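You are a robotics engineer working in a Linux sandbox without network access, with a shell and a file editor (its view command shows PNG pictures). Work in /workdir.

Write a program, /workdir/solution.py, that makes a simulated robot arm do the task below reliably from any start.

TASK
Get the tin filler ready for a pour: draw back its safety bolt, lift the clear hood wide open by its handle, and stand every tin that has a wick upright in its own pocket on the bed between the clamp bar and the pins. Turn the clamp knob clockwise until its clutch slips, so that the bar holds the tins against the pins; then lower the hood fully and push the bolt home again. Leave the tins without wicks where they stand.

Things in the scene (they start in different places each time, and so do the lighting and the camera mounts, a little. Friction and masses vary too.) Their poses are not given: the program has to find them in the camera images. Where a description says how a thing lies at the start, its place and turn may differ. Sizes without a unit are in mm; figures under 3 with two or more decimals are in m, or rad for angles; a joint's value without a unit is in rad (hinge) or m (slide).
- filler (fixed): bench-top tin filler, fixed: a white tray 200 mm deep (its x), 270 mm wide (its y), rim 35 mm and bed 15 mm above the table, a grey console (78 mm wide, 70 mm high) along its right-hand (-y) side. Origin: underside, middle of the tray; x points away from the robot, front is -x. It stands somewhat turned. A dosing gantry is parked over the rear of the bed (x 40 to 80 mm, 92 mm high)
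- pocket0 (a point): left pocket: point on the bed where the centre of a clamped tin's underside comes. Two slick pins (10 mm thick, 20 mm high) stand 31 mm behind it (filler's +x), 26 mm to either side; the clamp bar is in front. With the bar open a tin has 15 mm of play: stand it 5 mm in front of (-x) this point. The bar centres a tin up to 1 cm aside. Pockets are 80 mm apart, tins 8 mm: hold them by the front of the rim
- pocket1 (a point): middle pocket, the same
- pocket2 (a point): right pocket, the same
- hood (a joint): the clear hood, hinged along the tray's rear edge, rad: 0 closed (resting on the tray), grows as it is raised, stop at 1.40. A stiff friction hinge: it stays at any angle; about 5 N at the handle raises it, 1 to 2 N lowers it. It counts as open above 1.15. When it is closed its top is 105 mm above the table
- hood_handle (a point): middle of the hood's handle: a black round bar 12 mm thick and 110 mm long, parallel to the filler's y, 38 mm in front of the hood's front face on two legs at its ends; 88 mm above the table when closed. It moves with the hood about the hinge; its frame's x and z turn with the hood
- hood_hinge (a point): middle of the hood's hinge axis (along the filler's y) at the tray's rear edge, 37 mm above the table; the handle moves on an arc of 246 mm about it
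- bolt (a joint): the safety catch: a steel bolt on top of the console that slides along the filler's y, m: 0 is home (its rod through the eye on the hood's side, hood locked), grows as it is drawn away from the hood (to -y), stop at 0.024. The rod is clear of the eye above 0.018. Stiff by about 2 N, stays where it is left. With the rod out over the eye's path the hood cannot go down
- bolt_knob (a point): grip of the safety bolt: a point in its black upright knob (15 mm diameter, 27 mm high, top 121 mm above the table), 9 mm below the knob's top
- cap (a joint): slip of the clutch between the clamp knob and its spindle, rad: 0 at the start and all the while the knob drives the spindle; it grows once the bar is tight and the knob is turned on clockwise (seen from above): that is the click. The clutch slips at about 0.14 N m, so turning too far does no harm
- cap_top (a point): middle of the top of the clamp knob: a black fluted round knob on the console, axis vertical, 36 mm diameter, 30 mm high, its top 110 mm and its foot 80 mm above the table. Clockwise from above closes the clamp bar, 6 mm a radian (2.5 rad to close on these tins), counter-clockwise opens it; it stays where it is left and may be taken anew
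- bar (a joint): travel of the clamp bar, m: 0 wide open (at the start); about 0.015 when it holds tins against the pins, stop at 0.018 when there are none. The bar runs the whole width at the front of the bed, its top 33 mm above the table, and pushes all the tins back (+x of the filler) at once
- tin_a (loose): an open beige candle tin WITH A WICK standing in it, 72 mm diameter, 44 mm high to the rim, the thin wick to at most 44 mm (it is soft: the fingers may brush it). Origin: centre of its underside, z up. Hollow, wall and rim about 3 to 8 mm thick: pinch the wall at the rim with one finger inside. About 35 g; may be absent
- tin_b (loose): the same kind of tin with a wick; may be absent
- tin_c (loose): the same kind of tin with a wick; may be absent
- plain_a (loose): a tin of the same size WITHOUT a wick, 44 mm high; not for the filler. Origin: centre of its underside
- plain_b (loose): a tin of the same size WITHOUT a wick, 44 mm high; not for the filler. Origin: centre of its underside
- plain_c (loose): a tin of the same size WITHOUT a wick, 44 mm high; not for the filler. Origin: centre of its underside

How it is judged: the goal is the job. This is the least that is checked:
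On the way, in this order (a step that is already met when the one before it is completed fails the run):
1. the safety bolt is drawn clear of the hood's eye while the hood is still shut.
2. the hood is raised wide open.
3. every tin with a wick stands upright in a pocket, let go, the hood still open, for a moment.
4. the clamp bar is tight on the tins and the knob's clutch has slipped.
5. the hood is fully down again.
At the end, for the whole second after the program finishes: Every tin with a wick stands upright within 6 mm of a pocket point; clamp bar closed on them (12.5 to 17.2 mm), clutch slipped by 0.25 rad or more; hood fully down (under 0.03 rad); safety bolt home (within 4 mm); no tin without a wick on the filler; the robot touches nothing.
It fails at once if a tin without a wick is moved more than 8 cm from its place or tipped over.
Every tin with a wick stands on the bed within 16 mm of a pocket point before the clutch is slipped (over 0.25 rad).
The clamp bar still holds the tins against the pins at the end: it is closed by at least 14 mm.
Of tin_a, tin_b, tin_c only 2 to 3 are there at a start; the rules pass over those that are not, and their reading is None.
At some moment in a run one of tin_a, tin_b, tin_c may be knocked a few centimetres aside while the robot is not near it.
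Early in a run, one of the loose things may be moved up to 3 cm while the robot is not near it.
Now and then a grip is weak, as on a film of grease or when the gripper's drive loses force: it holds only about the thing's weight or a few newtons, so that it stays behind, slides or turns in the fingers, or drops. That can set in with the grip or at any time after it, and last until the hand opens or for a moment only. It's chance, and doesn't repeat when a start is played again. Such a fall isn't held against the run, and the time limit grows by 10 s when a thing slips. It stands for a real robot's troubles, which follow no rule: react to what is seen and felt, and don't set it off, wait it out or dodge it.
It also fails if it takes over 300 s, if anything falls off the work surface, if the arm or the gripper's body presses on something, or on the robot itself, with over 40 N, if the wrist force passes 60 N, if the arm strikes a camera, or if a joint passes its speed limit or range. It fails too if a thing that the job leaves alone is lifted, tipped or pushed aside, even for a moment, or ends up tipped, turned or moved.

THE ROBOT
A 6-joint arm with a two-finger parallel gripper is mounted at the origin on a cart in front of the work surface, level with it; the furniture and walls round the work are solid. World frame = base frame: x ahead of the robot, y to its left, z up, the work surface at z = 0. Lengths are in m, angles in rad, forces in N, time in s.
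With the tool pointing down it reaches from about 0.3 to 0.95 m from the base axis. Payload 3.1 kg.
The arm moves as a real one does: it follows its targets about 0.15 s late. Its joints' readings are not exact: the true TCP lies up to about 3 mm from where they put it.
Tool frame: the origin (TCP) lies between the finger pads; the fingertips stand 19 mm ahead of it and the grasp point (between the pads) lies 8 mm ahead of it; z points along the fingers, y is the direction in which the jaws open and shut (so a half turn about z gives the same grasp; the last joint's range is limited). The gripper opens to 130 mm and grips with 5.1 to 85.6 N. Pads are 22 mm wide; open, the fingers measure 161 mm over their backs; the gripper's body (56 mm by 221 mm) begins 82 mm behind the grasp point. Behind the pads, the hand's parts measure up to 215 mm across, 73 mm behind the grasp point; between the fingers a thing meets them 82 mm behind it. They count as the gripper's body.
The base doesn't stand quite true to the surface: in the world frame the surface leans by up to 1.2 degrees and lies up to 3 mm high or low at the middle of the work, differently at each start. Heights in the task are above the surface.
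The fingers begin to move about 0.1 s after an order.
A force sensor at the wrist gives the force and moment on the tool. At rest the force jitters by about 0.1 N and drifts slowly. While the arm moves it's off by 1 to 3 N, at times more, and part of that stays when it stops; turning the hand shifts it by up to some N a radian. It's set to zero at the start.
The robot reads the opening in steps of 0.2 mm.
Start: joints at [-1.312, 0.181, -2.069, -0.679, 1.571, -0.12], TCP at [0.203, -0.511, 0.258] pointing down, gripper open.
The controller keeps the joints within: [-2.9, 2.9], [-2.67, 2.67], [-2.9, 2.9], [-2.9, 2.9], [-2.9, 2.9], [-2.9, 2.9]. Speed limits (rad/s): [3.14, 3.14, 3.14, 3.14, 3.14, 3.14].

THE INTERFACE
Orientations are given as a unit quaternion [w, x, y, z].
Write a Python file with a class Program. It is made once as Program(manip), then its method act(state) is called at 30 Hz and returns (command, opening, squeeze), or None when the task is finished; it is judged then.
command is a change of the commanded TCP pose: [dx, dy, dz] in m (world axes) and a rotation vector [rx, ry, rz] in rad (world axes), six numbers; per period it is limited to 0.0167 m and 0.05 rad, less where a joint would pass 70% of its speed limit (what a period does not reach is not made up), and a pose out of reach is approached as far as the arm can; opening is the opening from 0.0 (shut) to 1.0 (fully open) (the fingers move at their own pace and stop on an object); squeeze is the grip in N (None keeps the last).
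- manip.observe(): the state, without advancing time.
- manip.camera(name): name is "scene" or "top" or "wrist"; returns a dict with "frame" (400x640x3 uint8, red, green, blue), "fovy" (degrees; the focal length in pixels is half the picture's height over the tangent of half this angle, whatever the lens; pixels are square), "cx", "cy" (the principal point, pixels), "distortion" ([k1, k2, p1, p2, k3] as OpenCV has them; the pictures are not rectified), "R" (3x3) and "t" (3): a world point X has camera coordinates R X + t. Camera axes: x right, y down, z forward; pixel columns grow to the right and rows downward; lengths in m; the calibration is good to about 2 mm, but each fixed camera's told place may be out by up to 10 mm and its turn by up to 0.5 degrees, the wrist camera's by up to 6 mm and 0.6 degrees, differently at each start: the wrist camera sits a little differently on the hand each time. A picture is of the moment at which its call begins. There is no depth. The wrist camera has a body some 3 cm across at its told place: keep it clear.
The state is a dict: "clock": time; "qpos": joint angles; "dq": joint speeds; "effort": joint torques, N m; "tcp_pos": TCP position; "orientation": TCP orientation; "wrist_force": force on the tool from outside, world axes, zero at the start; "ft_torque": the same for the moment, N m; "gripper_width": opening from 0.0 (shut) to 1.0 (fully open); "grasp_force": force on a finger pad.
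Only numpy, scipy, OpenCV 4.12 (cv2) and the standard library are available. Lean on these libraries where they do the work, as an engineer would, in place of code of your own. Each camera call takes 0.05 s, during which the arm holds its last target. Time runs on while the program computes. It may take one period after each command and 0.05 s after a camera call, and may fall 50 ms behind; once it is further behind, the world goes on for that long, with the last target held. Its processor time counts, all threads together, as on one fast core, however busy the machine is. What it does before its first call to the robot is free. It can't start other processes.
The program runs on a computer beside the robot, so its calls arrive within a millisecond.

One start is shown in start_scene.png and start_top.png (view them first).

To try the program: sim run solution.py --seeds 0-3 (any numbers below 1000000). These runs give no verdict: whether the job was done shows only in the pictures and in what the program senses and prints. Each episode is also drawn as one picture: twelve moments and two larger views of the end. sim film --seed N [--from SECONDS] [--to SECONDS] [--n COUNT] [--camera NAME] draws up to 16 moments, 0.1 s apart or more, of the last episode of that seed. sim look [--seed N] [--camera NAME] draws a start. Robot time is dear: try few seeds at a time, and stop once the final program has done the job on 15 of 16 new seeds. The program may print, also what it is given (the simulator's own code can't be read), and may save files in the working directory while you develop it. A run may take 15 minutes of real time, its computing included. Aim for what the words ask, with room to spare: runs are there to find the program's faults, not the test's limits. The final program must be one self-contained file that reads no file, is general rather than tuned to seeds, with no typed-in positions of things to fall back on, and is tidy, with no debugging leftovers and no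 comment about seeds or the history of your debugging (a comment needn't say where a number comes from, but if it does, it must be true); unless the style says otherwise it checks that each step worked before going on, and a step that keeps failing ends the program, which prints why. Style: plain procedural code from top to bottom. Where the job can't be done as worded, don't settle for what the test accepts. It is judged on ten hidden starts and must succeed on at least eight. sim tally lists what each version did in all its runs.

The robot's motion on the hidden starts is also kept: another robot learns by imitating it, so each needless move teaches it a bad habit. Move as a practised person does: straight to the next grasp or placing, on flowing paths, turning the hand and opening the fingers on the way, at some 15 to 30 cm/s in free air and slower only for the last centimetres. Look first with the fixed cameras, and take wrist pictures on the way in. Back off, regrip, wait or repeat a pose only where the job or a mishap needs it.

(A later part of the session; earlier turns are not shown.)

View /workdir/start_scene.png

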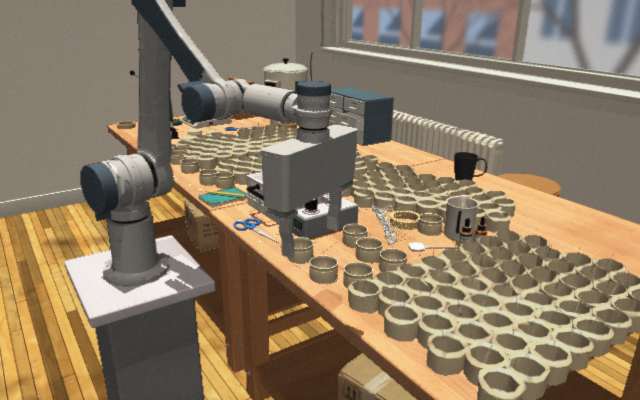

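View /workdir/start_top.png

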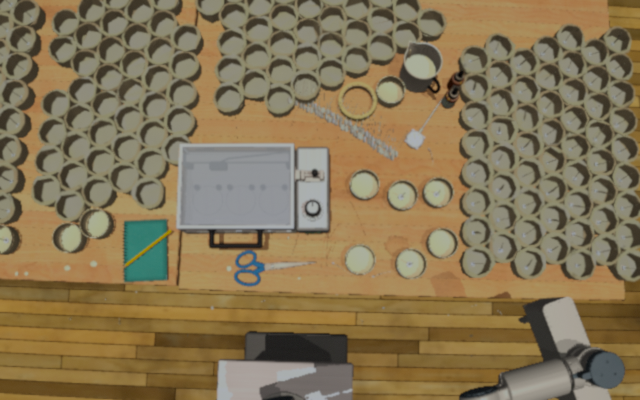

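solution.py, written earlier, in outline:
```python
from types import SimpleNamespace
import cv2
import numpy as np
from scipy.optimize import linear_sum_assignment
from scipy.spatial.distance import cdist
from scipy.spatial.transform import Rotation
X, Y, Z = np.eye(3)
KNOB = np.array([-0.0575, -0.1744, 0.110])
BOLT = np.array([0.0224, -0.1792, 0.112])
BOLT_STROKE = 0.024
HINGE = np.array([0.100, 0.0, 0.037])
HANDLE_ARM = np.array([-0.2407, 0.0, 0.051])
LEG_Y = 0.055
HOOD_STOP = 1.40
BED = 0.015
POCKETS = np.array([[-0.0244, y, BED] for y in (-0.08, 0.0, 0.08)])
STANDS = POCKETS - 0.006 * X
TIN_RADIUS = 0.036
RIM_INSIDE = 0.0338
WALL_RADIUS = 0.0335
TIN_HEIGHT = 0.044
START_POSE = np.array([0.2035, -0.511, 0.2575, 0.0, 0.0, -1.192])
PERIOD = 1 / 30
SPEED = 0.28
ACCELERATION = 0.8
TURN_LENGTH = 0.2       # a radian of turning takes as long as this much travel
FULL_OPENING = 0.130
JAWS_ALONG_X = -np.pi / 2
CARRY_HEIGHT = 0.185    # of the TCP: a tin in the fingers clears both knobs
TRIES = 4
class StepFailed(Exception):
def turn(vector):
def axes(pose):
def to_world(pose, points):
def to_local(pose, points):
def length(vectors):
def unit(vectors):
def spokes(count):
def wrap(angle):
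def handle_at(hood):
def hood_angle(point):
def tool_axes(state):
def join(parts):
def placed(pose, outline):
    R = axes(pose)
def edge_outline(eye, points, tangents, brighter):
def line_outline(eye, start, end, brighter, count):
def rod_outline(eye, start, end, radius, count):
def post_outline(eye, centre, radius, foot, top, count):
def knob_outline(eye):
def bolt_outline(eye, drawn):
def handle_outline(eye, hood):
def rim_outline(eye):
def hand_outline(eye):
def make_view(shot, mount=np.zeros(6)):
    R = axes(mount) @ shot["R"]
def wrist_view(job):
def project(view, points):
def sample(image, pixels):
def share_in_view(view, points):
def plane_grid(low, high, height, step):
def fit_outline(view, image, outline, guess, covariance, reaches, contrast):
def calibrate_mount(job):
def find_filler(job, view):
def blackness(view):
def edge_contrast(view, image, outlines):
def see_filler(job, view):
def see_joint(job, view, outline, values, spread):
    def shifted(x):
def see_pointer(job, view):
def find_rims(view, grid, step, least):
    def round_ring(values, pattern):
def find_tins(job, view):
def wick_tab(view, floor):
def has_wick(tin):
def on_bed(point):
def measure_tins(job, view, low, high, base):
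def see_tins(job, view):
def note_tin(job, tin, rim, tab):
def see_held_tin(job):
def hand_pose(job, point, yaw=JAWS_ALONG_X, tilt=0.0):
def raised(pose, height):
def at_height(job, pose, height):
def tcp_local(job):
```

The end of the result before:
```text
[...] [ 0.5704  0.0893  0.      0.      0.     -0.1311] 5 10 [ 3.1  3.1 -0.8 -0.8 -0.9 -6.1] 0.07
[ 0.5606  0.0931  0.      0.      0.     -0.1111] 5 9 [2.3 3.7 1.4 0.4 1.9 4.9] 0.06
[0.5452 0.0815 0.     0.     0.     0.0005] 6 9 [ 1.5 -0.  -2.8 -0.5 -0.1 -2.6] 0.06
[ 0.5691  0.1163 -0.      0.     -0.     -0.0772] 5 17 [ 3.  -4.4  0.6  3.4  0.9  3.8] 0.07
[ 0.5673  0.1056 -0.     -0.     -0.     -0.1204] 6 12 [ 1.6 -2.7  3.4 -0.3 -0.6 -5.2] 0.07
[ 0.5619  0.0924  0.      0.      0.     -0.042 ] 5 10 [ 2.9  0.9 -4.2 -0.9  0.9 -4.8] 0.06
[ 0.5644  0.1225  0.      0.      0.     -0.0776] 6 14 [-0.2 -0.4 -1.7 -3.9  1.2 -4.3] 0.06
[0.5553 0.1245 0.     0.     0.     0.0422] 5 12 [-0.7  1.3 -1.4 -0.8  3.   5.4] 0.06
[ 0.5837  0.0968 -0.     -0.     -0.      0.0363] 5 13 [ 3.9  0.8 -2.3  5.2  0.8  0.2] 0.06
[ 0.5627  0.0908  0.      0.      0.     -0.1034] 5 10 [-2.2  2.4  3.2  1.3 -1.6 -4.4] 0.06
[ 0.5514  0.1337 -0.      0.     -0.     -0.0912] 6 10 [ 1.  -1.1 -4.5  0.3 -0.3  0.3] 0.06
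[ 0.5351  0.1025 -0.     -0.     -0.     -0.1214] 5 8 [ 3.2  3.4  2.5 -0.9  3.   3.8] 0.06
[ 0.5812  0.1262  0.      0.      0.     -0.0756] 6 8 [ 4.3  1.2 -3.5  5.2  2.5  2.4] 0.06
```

```bash
cd /workdir; time ./go 0; cat $(ls -t d/r*.txt|head -1)
```

```text
seed 0: ran (26.08 s)
  peaks : {'wrist_N': 33.61, 'joint_speed': 0.51}
    Stopped: a tin is lost
    r17792419 bolt 24.0 hood 1.384 grips 5 cut 2 | [-144.9 -353.4   43.3]0.18 -0.01 0.00 [-33.2 -74.8  64.4]0.16 -0.00
seed 0 drawn, picture: /workdir/pics/film_18_0.png
1 run
0.00  fit find_filler [ 570.4   89.3    0.     0.     0.  -131.1] 0.95
0.00  fit calibrate_mount [ 3.1  3.1 -0.9 -0.9 -1.1 -6.1] 0.94
0.00 > slide_bolt
0.00 > travel
1.33  fit measure_tins [-150.8 -350.6   42.7] 0.67
1.33  fit measure_tins [ -83.4 -437.2   41.8] 0.67
1.33  fit measure_tins [  23.1 -272.1   42.1] 0.7
1.33  fit measure_tins [  42.9 -371.7   41.6] 0.82
1.33  fit measure_tins [ 109.5 -434.5   40.6] 0.83
1.68  fit measure_tins [-149.8 -351.3   42.5] 0.76
1.68  fit measure_tins [ -82.4 -438.    42. ] 0.83
1.68  fit measure_tins [  25.3 -272.6   43. ] 0.54
1.68  fit measure_tins [  43.3 -372.9   41.5] 0.75
1.68  fit measure_tins [ 109.9 -435.5   40.2] 0.9
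2.03  fit measure_tins [-148.8 -352.3   42.8] 0.58
2.03  fit measure_tins [ -81.5 -437.8   41.6] 0.66
2.03  fit measure_tins [  25.3 -268.5   42.7] 0.6
2.03  fit measure_tins [  43.7 -373.7   42.5] 0.75
2.03  fit measure_tins [ 110.3 -436.    40.2] 0.83
2.63  fit see_filler [ 562.    89.9    1.9    5.1    4.4 -122.3] 1.0
3.12 < travel True tcp [  23.4 -176.9  125.4] F [ 1.4 -0.5 -0.2]
3.12 > grip
3.62 < grip 0.014258321828501305 tcp [  22.6 -178.9  119.2] F [ 3.  -0.4 -1.7]
3.62 > travel
4.18 < travel True tcp [  22.3 -200.   119.1] F [ 8.9  0.2 -1.5]
4.58  fit see_joint [24.3  0.  -0.  -0.2] 1.0
4.58 < slide_bolt None tcp [  21.4 -205.1  118.6] F [ 1.7 -0.7  0. ]
4.58 > swing_hood
4.58 > travel
5.70  fit see_filler [ 562.3   91.1    1.5    6.3    8.  -120. ] 1.0
6.02  fit see_filler [ 561.7   92.2    2.6   11.4    8.3 -118.9] 1.0
6.53 < travel True tcp [-139.3   -0.6  100.3] F [ 0.8 -0.9 -0.1]
6.53 > grip
7.07 < grip 0.011406657462801045 tcp [-140.5   -0.1   93.3] F [ 2.8 -0.6 -0.5]
7.07 > travel
9.77 < travel False tcp [-50.2  -0.7 237.3] F [-21.8  -3.9  17.9]
10.17  fit see_joint [714.7   0.8   0.2  -1. ] 1.0
10.17 > travel
11.38 < travel True tcp [-44.6  -0.9 245.8] F [ 0.8 -0.7 -0.6]
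11.38 > grip
11.88 < grip 0.011406657462801045 tcp [-45.9  -0.2 237.1] F [  9.1   0.3 -11.2]
11.88 > travel
15.45 < travel True tcp [106.7  -1.3 287.7] F [ -4.   -6.6 -14.2]
16.02  fit see_joint [1384.2   -0.2   -1.2   -1.1] 1.0
16.02 < swing_hood None tcp [111.4   3.8 290.4] F [ 0.6  1.6 -1.1]
16.02 > pick_tin
16.02 > travel
17.67  fit measure_tins [-141.2 -351.7   48.1] 0.57
17.67  fit measure_tins [  31.3 -270.8   42.2] 0.67
17.67  fit measure_tins [  48.8 -375.8   41.5] 0.85
17.98  fit measure_tins [-141.6 -352.2   46.9] 0.67
17.98  fit measure_tins [ -79.  -439.2   40.9] 0.77
17.98  fit measure_tins [  30.6 -275.1   45.4] 0.47
17.98  fit measure_tins [  48.1 -376.3   43.7] 0.85
17.98  fit measure_tins [ 113.5 -439.4   43.1] 0.75
18.30  fit measure_tins [-145.3 -352.8   42.3] 0.72
18.30  fit measure_tins [ -79.8 -439.3   40.7] 0.8
18.30  fit measure_tins [  47.5 -376.7   43.9] 0.79
18.30  fit measure_tins [ 113.1 -439.6   43.2] 0.8
18.85 < travel True tcp [  15.9 -376.1   50.7] F [ 1.2 -0.1 -0.2]
18.85 > grip
19.35 < grip 0.005045252339315846 tcp [  14.4 -376.7   43.3] F [ 1.1 -0.5  0.6]
19.35 < pick_tin True tcp [  14.4 -376.7   43.3] F [ 1.1 -0.5  0.6]
19.35 > place_tin
19.35 > travel
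19.82 < travel False tcp [  12.2 -375.9   85. ] F [ 0.9 -0.8 -0.7]
20.18  fit measure_tins [ -79.8 -439.3   40.9] 0.8
20.18  fit measure_tins [  43.3 -376.4   44. ] 0.72
20.18  fit measure_tins [ 112.9 -439.6   43.4] 0.8
20.18 < place_tin None tcp [  13.4 -376.4  108.2] F [ 1.3 -0.5  0.1]
20.18 > pick_tin
20.18 > travel
20.18  fit measure_tins [-144.7 -353.6   43.5] 0.71
20.18  fit measure_tins [ -79.7 -439.3   41. ] 0.82
20.18  fit measure_tins [  43.3 -376.3   43.7] 0.72
20.18  fit measure_tins [ 112.8 -439.6   43.6] 0.77
20.58  fit measure_tins [-144.9 -353.4   43.3] 0.69
20.58  fit measure_tins [ -79.7 -439.3   41.1] 0.8
20.58  fit measure_tins [  43.3 -376.3   43.7] 0.71
20.58  fit measure_tins [ 112.9 -439.6   43.4] 0.77
21.20 < travel True tcp [   9.8 -376.4   49. ] F [ 1.5 -0.6  0.1]
21.20 > grip
21.63 < grip 0.004167817149869613 tcp [  10.  -376.5   43.1] F [ 1.4 -0.3  0.7]
21.63 < pick_tin True tcp [  10.  -376.5   43.1] F [ 1.4 -0.3  0.7]
21.63 > place_tin
21.63 > travel
23.07  fit see_held_tin [  1.9 -34.   -1.5  44.9 101.7  -0. ] 0.84
23.62  fit see_held_tin [  2.2 -34.2  -1.4  66.5 130.9  -0. ] 0.78
24.37 < travel True tcp [-67.2 -72.9  66.1] F [ 1.2 -0.6 -0.3]
24.73 < place_tin None tcp [-67.4 -72.2  62.2] F [ 1.  -0.3  0.2]
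24.73 > search_tin
[0.1599999964237213, 0.1599999964237213, 0.1899999976158142, 0.20000000298023224]
[0.0, -0.0, -0.0, -0.0, -0.009999999776482582, -0.03999999910593033, -0.03999999910593033, -0.03999999910593033]
[0.0]
[0.1599999964237213, 0.1599999964237213, 0.1899999976158142, 0.20000000298023224, 0.20000000298023224, 0.15000000596046448, 0.15000000596046448, 0.15000000596046448, 0.15000000596046448]
[0.0, -0.0, 0.0, 0.0, -0.0, -0.0, -0.0, -0.0]

real	1m2.683s
user	0m0.041s
sys	0m0.019s
```

```bash
cd /workdir; cat > sh.py <<'E'
import sys,glob,pickle,os
from solution import *
np.set_printoptions(precision=1,suppress=True,linewidth=200)
def ld(n): return pickle.load(open(f'd/{n}.pkl' if n!='l' else max(glob.glob('d/r*.pkl'),key=os.path.getmtime),'rb'))
if __name__=='__main__':
  log,pics,m,F=ld(sys.argv[1]);a,b=map(float,sys.argv[2:4])
  if len(sys.argv)>4:
    for s,p in [l for l in log if a<=l[0]['clock']<=b][::int(sys.argv[4])]:
        l=to_local(F,s['tcp_pos']);c=to_local(F,p[:3]);print('%.2f'%s['clock'],l*1000,(c-l)*1000,'r %.1f %.1f'%(1000*length((l-HINGE)[::2]),1000*length((c-HINGE)[::2])),'yaw %.2f'%(s['qpos'][0]-s['qpos'][5]),'F',s['wrist_force']@axes(F),'Mz %.3f w %.1f g %.1f'%(s['ft_torque'][2],s['gripper_width']*130,s['grasp_force']))
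  else:
    ims=[]
    for c in pics:
        if a<=c['st']['clock']<=b: im=c['frame'][...,::-1].copy();cv2.putText(im,'%.2f'%c['st']['clock'],(5,390),0,.7,(0,255,255),2);ims.append(im)
    ims+=[ims[0]*0]*(-len(ims)%3);cv2.imwrite('a.png',np.vstack([np.hstack(ims[i:i+3]) for i in range(0,len(ims),3)]))
E
python3 sh.py l 16 30; python3 sh.py l 6.9 16 4;python3 sh.py l 19.2 19.9 2; python3 sh.py l 24 25 2
```

View /workdir/a.png

View /workdir/pics/film_18_0.png

```text
6.90 [-140.5   -0.2   93.5] [-0.5  0.2 -0.5] r 247.0 247.4 yaw -1.69 F [ 1.1 -0.4  0.5] Mz 0.011 w 32.0 g 0.0
7.03 [-140.6   -0.1   93.3] [-0.4  0.1 -0.4] r 247.1 247.4 yaw -1.69 F [ 4.6 -0.2 -1.6] Mz 0.014 w 11.4 g 25.0
7.17 [-140.6   -0.1   93.3] [1.5 0.1 6.5] r 247.1 247.2 yaw -1.69 F [3.3 0.1 0.5] Mz 0.025 w 11.4 g 25.0
7.30 [-139.8   -0.1   96.9] [ 5.9  0.1 20.7] r 247.1 247.4 yaw -1.69 F [10.5  2.6 -8.6] Mz 0.015 w 11.4 g 25.0
7.43 [-136.3   -0.1  110.1] [ 5.3  0.1 15.5] r 247.3 247.4 yaw -1.69 F [ 7.4  1.3 -7.5] Mz 0.014 w 11.4 g 25.0
7.57 [-132.9   -0.2  120.9] [ 4.   0.2 10.2] r 247.6 247.5 yaw -1.69 F [ 8.9  1.5 -8.3] Mz 0.016 w 11.4 g 25.0
7.70 [-130.7   -0.2  127.1] [ 7.5  0.2 17. ] r 247.7 247.6 yaw -1.69 F [ 10.6   2.7 -11.2] Mz 0.002 w 11.4 g 25.0
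7.83 [-126.6   -0.2  137.4] [ 5.   0.2 10.2] r 247.8 247.7 yaw -1.69 F [ 7.2  1.3 -8.1] Mz 0.009 w 11.4 g 25.0
7.97 [-123.9   -0.2  143.7] [ 7.8  0.2 14.5] r 248.0 247.8 yaw -1.69 F [  9.3   1.6 -10.5] Mz -0.020 w 11.4 g 25.0
8.10 [-120.1   -0.3  151.5] [ 8.8  0.3 15. ] r 248.1 247.9 yaw -1.69 F [ 6.4  0.9 -9.2] Mz -0.001 w 11.4 g 25.0
8.23 [-115.6   -0.3  160.2] [ 7.   0.3 10.7] r 248.3 247.9 yaw -1.69 F [ 4.2  0.  -7.4] Mz 0.021 w 11.4 g 25.0
8.37 [-112.7   -0.3  165.4] [12.1  0.3 17.5] r 248.4 248.0 yaw -1.68 F [  4.5  -0.3 -10.2] Mz -0.023 w 11.4 g 25.0
8.50 [-107.1   -0.3  174.5] [ 9.2  0.3 12.1] r 248.6 248.1 yaw -1.68 F [-1.5 -0.7 -4.8] Mz 0.041 w 11.4 g 25.0
8.63 [-103.2   -0.4  180.4] [11.9  0.4 14.6] r 248.7 248.2 yaw -1.68 F [-1.9 -1.7 -5.9] Mz 0.037 w 11.4 g 25.0
8.77 [-98.4  -0.4 187.2] [14.   0.4 16. ] r 248.8 248.3 yaw -1.68 F [-6.9 -2.1 -1.6] Mz 0.071 w 11.4 g 25.0
8.90 [-91.8  -0.4 195.9] [10.4  0.4 10.6] r 249.1 248.3 yaw -1.68 F [-11.2  -3.3   3. ] Mz 0.125 w 11.4 g 25.0
9.03 [-87.1  -0.5 201.8] [15.8  0.5 15.1] r 249.4 248.4 yaw -1.68 F [-6.1 -2.5 -1.2] Mz 0.102 w 11.4 g 25.0
9.17 [-79.4  -0.5 210.4] [11.9  0.5 10.1] r 249.5 248.5 yaw -1.68 F [-13.7  -3.9   6.4] Mz 0.200 w 11.4 g 25.0
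9.30 [-73.8  -0.6 216.3] [13.3  0.6 10.5] r 249.7 248.6 yaw -1.68 F [-13.5  -4.1   6.4] Mz 0.226 w 11.4 g 25.0
9.43 [-68.1  -0.6 221.9] [17.   0.6 12.6] r 249.9 248.7 yaw -1.68 F [-18.1  -4.6  11.3] Mz 0.305 w 11.4 g 25.0
9.57 [-58.9  -0.6 230.2] [10.8  0.6  6.6] r 250.2 248.7 yaw -1.68 F [-20.2  -6.4  18.1] Mz 0.423 w 11.4 g 25.0
9.70 [-54.1  -0.7 234.2] [17.7  0.7 10.8] r 250.3 248.8 yaw -1.68 F [-19.9  -6.   15.6] Mz 0.417 w 11.4 g 25.0
9.83 [-44.7  -0.7 241.6] [2.6 0.2 1.2] r 250.6 250.1 yaw -1.67 F [-21.9  -6.9  25.1] Mz 0.515 w 11.4 g 25.0
9.97 [-42.6  -0.8 243.4] [-0.3  0.1 -0.3] r 250.8 250.7 yaw -1.67 F [-7.4 -3.6 13.3] Mz 0.282 w 11.4 g 25.0
10.10 [-42.7  -0.4 243.2] [-0.2 -0.4 -0.2] r 250.7 250.7 yaw -1.67 F [2.2 0.4 1.5] Mz -0.032 w 26.8 g 0.0
10.28 [-43.   -0.5 242.9] [ 1.4 -0.3  3.8] r 250.7 253.1 yaw -1.68 F [ 1.5 -0.4  0.2] Mz 0.011 w 31.8 g 0.0
10.42 [-43.6  -1.  243.9] [ 7.8  0.2 19.4] r 251.9 263.9 yaw -1.68 F [ 0.3 -0.4 -1.2] Mz 0.003 w 32.0 g 0.0
10.55 [-38.2  -1.  256.8] [ 8.1  0.3 25.4] r 259.6 277.6 yaw -1.68 F [ 1.5 -0.5 -0.5] Mz 0.007 w 32.0 g 0.0
10.68 [-31.8  -0.6 275. ] [ 2.6  0.2 13.1] r 272.1 282.4 yaw -1.68 F [ 2.1 -0.4  1.2] Mz -0.007 w 32.0 g 0.0
10.82 [-29.7  -0.5 285.1] [-1.3  0.4  1.5] r 279.9 281.9 yaw -1.68 F [ 1.3 -0.9  0.2] Mz -0.005 w 32.0 g 0.0
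10.95 [-29.6  -0.7 287.5] [ -7.    0.7 -17. ] r 282.0 270.5 yaw -1.68 F [ 2.1 -0.5  1.3] Mz 0.002 w 32.0 g 0.0
11.08 [-34.4  -0.9 275.7] [ -7.7   0.9 -22.4] r 273.9 258.7 yaw -1.68 F [ 1.2 -1.  -1. ] Mz -0.006 w 32.0 g 0.0
11.22 [-40.1  -0.9 260.2] [ -5.2   0.9 -17.2] r 263.5 252.1 yaw -1.68 F [ 0.3 -0.  -1.5] Mz 0.015 w 32.0 g 0.0
11.35 [-43.9  -0.9 248.2] [ -3.    0.9 -10.2] r 255.5 249.0 yaw -1.68 F [ 0.8 -0.5 -0.4] Mz 0.007 w 32.0 g 0.0
11.48 [-46.2  -0.7 240.8] [-0.6  0.7 -2.8] r 250.8 249.0 yaw -1.68 F [ 0.9 -0.4 -1.3] Mz 0.008 w 32.0 g 0.0
11.62 [-46.6  -0.3 238.9] [-0.2  0.3 -0.9] r 249.6 249.0 yaw -1.68 F [ 1.1 -0.4 -0.3] Mz -0.012 w 32.0 g 0.0
11.75 [-46.8  -0.1 238.5] [-0.1  0.1 -0.4] r 249.3 249.0 yaw -1.68 F [ 1.3 -0.6 -0.2] Mz -0.020 w 28.5 g 0.0
11.88 [-45.9  -0.2 237.1] [-0.6  0.2  1.2] r 247.6 249.0 yaw -1.68 F [ 5.2  1.3 -4.7] Mz -0.059 w 11.4 g 25.0
12.02 [-46.1  -0.1 236.9] [8.  0.1 7.2] r 247.7 249.0 yaw -1.68 F [ 8.8  1.  -8.6] Mz -0.027 w 11.4 g 25.0
12.15 [-43.5  -0.1 238.8] [10.6  0.1  8.8] r 247.6 249.0 yaw -1.68 F [ 0.  -1.5 -6.5] Mz 0.138 w 11.4 g 25.0
12.28 [-36.7  -0.2 243.6] [10.2  0.2  8. ] r 247.7 249.1 yaw -1.68 F [ 1.1 -0.9 -8.8] Mz 0.124 w 11.4 g 25.0
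12.42 [-30.5  -0.2 247.8] [7.5 0.2 5.9] r 247.9 249.1 yaw -1.68 F [  1.   -0.6 -10.9] Mz 0.137 w 11.4 g 25.0
12.55 [-24.7  -0.3 251.4] [9.5 0.3 6.5] r 248.1 249.2 yaw -1.68 F [  2.9  -0.3 -13. ] Mz 0.090 w 11.4 g 25.0
12.68 [-18.   -0.4 255.4] [5.9 0.4 4.2] r 248.2 249.2 yaw -1.68 F [  5.1  -0.3 -16.9] Mz 0.049 w 11.4 g 25.0
12.82 [-13.4  -0.4 257.9] [9.3 0.4 5.6] r 248.3 249.3 yaw -1.68 F [  4.7  -0.9 -20.2] Mz 0.075 w 11.4 g 25.0
12.95 [ -6.5  -0.5 261.6] [6.3 0.5 3.8] r 248.5 249.3 yaw -1.68 F [  6.4  -0.6 -19.6] Mz 0.045 w 11.4 g 25.0
13.08 [ -1.8  -0.5 263.8] [8.3 0.5 4.4] r 248.6 249.4 yaw -1.68 F [  5.8  -0.8 -21.5] Mz 0.120 w 11.4 g 25.0
13.22 [  4.6  -0.5 266.7] [7.9 0.5 3.9] r 248.7 249.4 yaw -1.68 F [  5.4  -1.7 -21.6] Mz 0.154 w 11.4 g 25.0
13.35 [ 10.2  -0.6 269.1] [7.1 0.6 3.3] r 248.9 249.5 yaw -1.67 F [  5.   -2.3 -21.8] Mz 0.217 w 11.4 g 25.0
13.48 [ 15.9  -0.6 271.4] [9.3 0.6 3.7] r 249.0 249.5 yaw -1.67 F [  3.9  -2.7 -23.2] Mz 0.286 w 11.4 g 25.0
13.62 [ 22.4  -0.6 273.8] [6.3 0.6 2.4] r 249.1 249.5 yaw -1.67 F [  3.1  -3.6 -19.4] Mz 0.364 w 11.4 g 25.0
13.75 [ 27.6  -0.7 275.5] [9.8 0.7 3.2] r 249.2 249.6 yaw -1.67 F [  2.7  -4.4 -22.6] Mz 0.463 w 11.4 g 25.0
13.88 [ 34.7  -0.8 277.6] [6.4 0.8 1.9] r 249.4 249.6 yaw -1.67 F [  2.5  -5.3 -20.5] Mz 0.530 w 11.4 g 25.0
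14.02 [ 39.6  -0.8 279. ] [9.3 0.8 2.4] r 249.4 249.7 yaw -1.67 F [ -0.1  -5.7 -20.4] Mz 0.616 w 11.4 g 25.0
14.15 [ 46.7  -0.8 280.8] [7.5 0.8 1.7] r 249.6 249.7 yaw -1.67 F [  1.4  -5.2 -19.2] Mz 0.627 w 11.4 g 25.0
14.28 [ 52.2  -0.9 282.1] [8.1 0.9 1.5] r 249.7 249.8 yaw -1.67 F [  0.5  -6.2 -19.8] Mz 0.663 w 11.4 g 25.0
14.42 [ 58.7  -0.9 283.4] [9.1 0.9 1.3] r 249.9 249.8 yaw -1.67 F [  0.5  -6.1 -19.7] Mz 0.700 w 11.4 g 25.0
14.55 [ 65.1  -1.  284.5] [6.8 1.  0.8] r 250.0 249.8 yaw -1.67 F [ -0.8  -6.4 -16.5] Mz 0.745 w 11.4 g 25.0
14.68 [ 70.7  -1.  285.3] [10.1  1.   0.8] r 250.0 249.9 yaw -1.67 F [ -1.5  -6.4 -18.4] Mz 0.755 w 11.4 g 25.0
14.82 [ 77.9  -1.1 286.3] [6.4 1.1 0.2] r 250.2 249.9 yaw -1.67 F [ -0.9  -6.5 -17.1] Mz 0.768 w 11.4 g 25.0
14.95 [ 83.1  -1.1 286.7] [10.   1.1  0.2] r 250.3 250.0 yaw -1.67 F [ -2.7  -7.1 -18.2] Mz 0.822 w 11.4 g 25.0
15.08 [ 90.5  -1.2 287.3] [ 6.9  1.2 -0.3] r 250.5 250.0 yaw -1.67 F [ -1.8  -6.5 -14.9] Mz 0.809 w 11.4 g 25.0
15.22 [ 95.7  -1.3 287.5] [ 9.1  1.3 -0.5] r 250.6 250.0 yaw -1.67 F [ -3.   -7.1 -16.5] Mz 0.882 w 11.4 g 25.0
15.35 [102.7  -1.3 287.7] [ 6.5  1.3 -0.7] r 250.7 250.1 yaw -1.67 F [ -2.5  -7.5 -14.8] Mz 0.919 w 11.4 g 25.0
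15.48 [107.8  -1.3 287.6] [ 2.6  1.3 -0.7] r 250.8 250.1 yaw -1.67 F [ -3.1  -7.2 -13.6] Mz 0.917 w 11.4 g 25.0
15.62 [109.9  -1.4 287.6] [ 0.5  1.4 -0.7] r 250.8 250.1 yaw -1.67 F [ -2.5  -7.2 -14.5] Mz 0.918 w 11.4 g 25.0
15.75 [110.2  -1.4 287.6] [ 0.2  1.4 -0.7] r 250.8 250.1 yaw -1.67 F [ -2.7  -7.2 -15.3] Mz 0.940 w 11.4 g 25.0
15.88 [110.9   0.1 288.7] [-0.5 -0.1 -1.8] r 252.0 250.1 yaw -1.67 F [ 2.1  0.3 -1.8] Mz -0.046 w 14.9 g 0.0
19.22 [  14.4 -376.7   43.4] [-0.3  0.  -0.5] r 85.9 86.2 yaw -1.69 F [ 1.3 -0.2  0.3] Mz -0.016 w 16.7 g 0.0
19.28 [  14.3 -376.7   43.3] [-0.3 -0.  -0.4] r 85.9 86.2 yaw -1.69 F [ 1.2 -0.7  0.6] Mz 0.031 w 5.0 g 19.7
19.35 [  14.4 -376.7   43.3] [-0.4 -0.   0.9] r 85.8 86.3 yaw -1.69 F [ 1.1 -0.3  0.7] Mz -0.014 w 5.0 g 18.8
19.42 [  14.4 -376.7   43.3] [-0.3 -0.   3.7] r 85.9 86.5 yaw -1.69 F [ 1.4 -0.3  0.8] Mz 0.020 w 5.0 g 18.8
19.48 [  14.3 -376.7   43.4] [-0.3 -0.  10.6] r 85.9 87.6 yaw -1.69 F [ 1.5 -0.3 -0.2] Mz -0.013 w 5.0 g 20.6
19.55 [  13.6 -376.4   44.8] [ 0.5 -0.3 19.6] r 86.8 90.2 yaw -1.69 F [ 1.5 -0.4 -1.4] Mz -0.000 w 5.3 g 3.3
19.62 [  12.5 -376.    49.4] [ 1.5 -0.7 29.1] r 88.4 95.5 yaw -1.69 F [ 1.6 -0.4 -1.2] Mz -0.011 w 4.4 g 2.6
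19.68 [  11.7 -375.7   57.6] [ 2.3 -1.  38.4] r 90.6 104.2 yaw -1.69 F [ 0.9  0.1 -2. ] Mz 0.002 w 4.4 g 2.7
19.75 [  11.8 -375.7   69.7] [ 2.2 -1.  44.9] r 94.0 115.8 yaw -1.69 F [ 0.7 -0.8 -0.8] Mz 0.002 w 2.0 g 0.0
19.82 [  12.2 -375.9   85. ] [ 1.4 -0.6 29.1] r 100.1 115.8 yaw -1.69 F [ 0.9 -0.9 -0.2] Mz 0.001 w 0.4 g 0.0
19.88 [  13.1 -376.3  102. ] [ 0.2 -0.1  5.4] r 108.6 111.7 yaw -1.69 F [-0.4 -0.8  2.8] Mz -0.010 w 0.4 g 0.0
24.00 [-66.6 -74.   96.8] [ -0.9   1.9 -21.3] r 177.0 171.8 yaw -1.69 F [ 1.  -0.7 -0.8] Mz 0.002 w 4.2 g 20.0
24.07 [-66.9 -73.7  87.7] [ -0.6   1.6 -16.8] r 174.5 170.9 yaw -1.69 F [ 0.7  0.1 -1.5] Mz -0.006 w 4.2 g 20.0
24.13 [-67.1 -73.5  80.7] [ -0.4   1.4 -13.3] r 172.7 170.2 yaw -1.69 F [ 1.3 -0.2 -0.6] Mz 0.003 w 4.2 g 20.0
24.20 [-67.1 -73.4  75.2] [ -0.4   1.3 -10.6] r 171.5 169.8 yaw -1.69 F [ 1.4 -0.3 -0.5] Mz 0.009 w 4.2 g 20.0
24.27 [-67.1 -73.2  70.9] [-0.4  1.1 -8. ] r 170.5 169.5 yaw -1.69 F [ 1.7 -0.4 -0.2] Mz 0.016 w 4.2 g 20.0
24.33 [-67.2 -73.   67.5] [-0.3  1.  -5.6] r 169.9 169.3 yaw -1.69 F [ 1.3 -0.7 -0.1] Mz -0.009 w 4.2 g 20.0
24.40 [-67.3 -72.9  65. ] [-0.2  0.8 -3.1] r 169.6 169.3 yaw -1.69 F [ 1.2 -0.4 -0.4] Mz 0.001 w 4.2 g 20.0
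24.47 [-67.4 -72.7  63.5] [-0.1  0.6 -1.5] r 169.4 169.3 yaw -1.69 F [ 1.  -0.5 -0.3] Mz -0.002 w 4.2 g 20.0
24.53 [-67.4 -72.5  62.7] [-0.1  0.4 -0.8] r 169.4 169.3 yaw -1.69 F [ 1.2 -0.4 -0.1] Mz -0.021 w 4.2 g 20.0
24.60 [-67.4 -72.3  62.4] [-0.1  0.2 -0.5] r 169.3 169.3 yaw -1.69 F [ 1.3 -0.1 -0. ] Mz -0.012 w 4.2 g 20.0
24.67 [-67.4 -72.2  62.3] [-0.1  0.1 -0.4] r 169.3 169.3 yaw -1.69 F [ 1.1 -0.1  0.3] Mz 0.007 w 12.7 g 0.0
24.73 [-67.4 -72.2  62.2] [-0.1  0.1 -0.3] r 169.3 169.3 yaw -1.69 F [ 1.  -0.3  0.3] Mz -0.003 w 16.7 g 0.0
```

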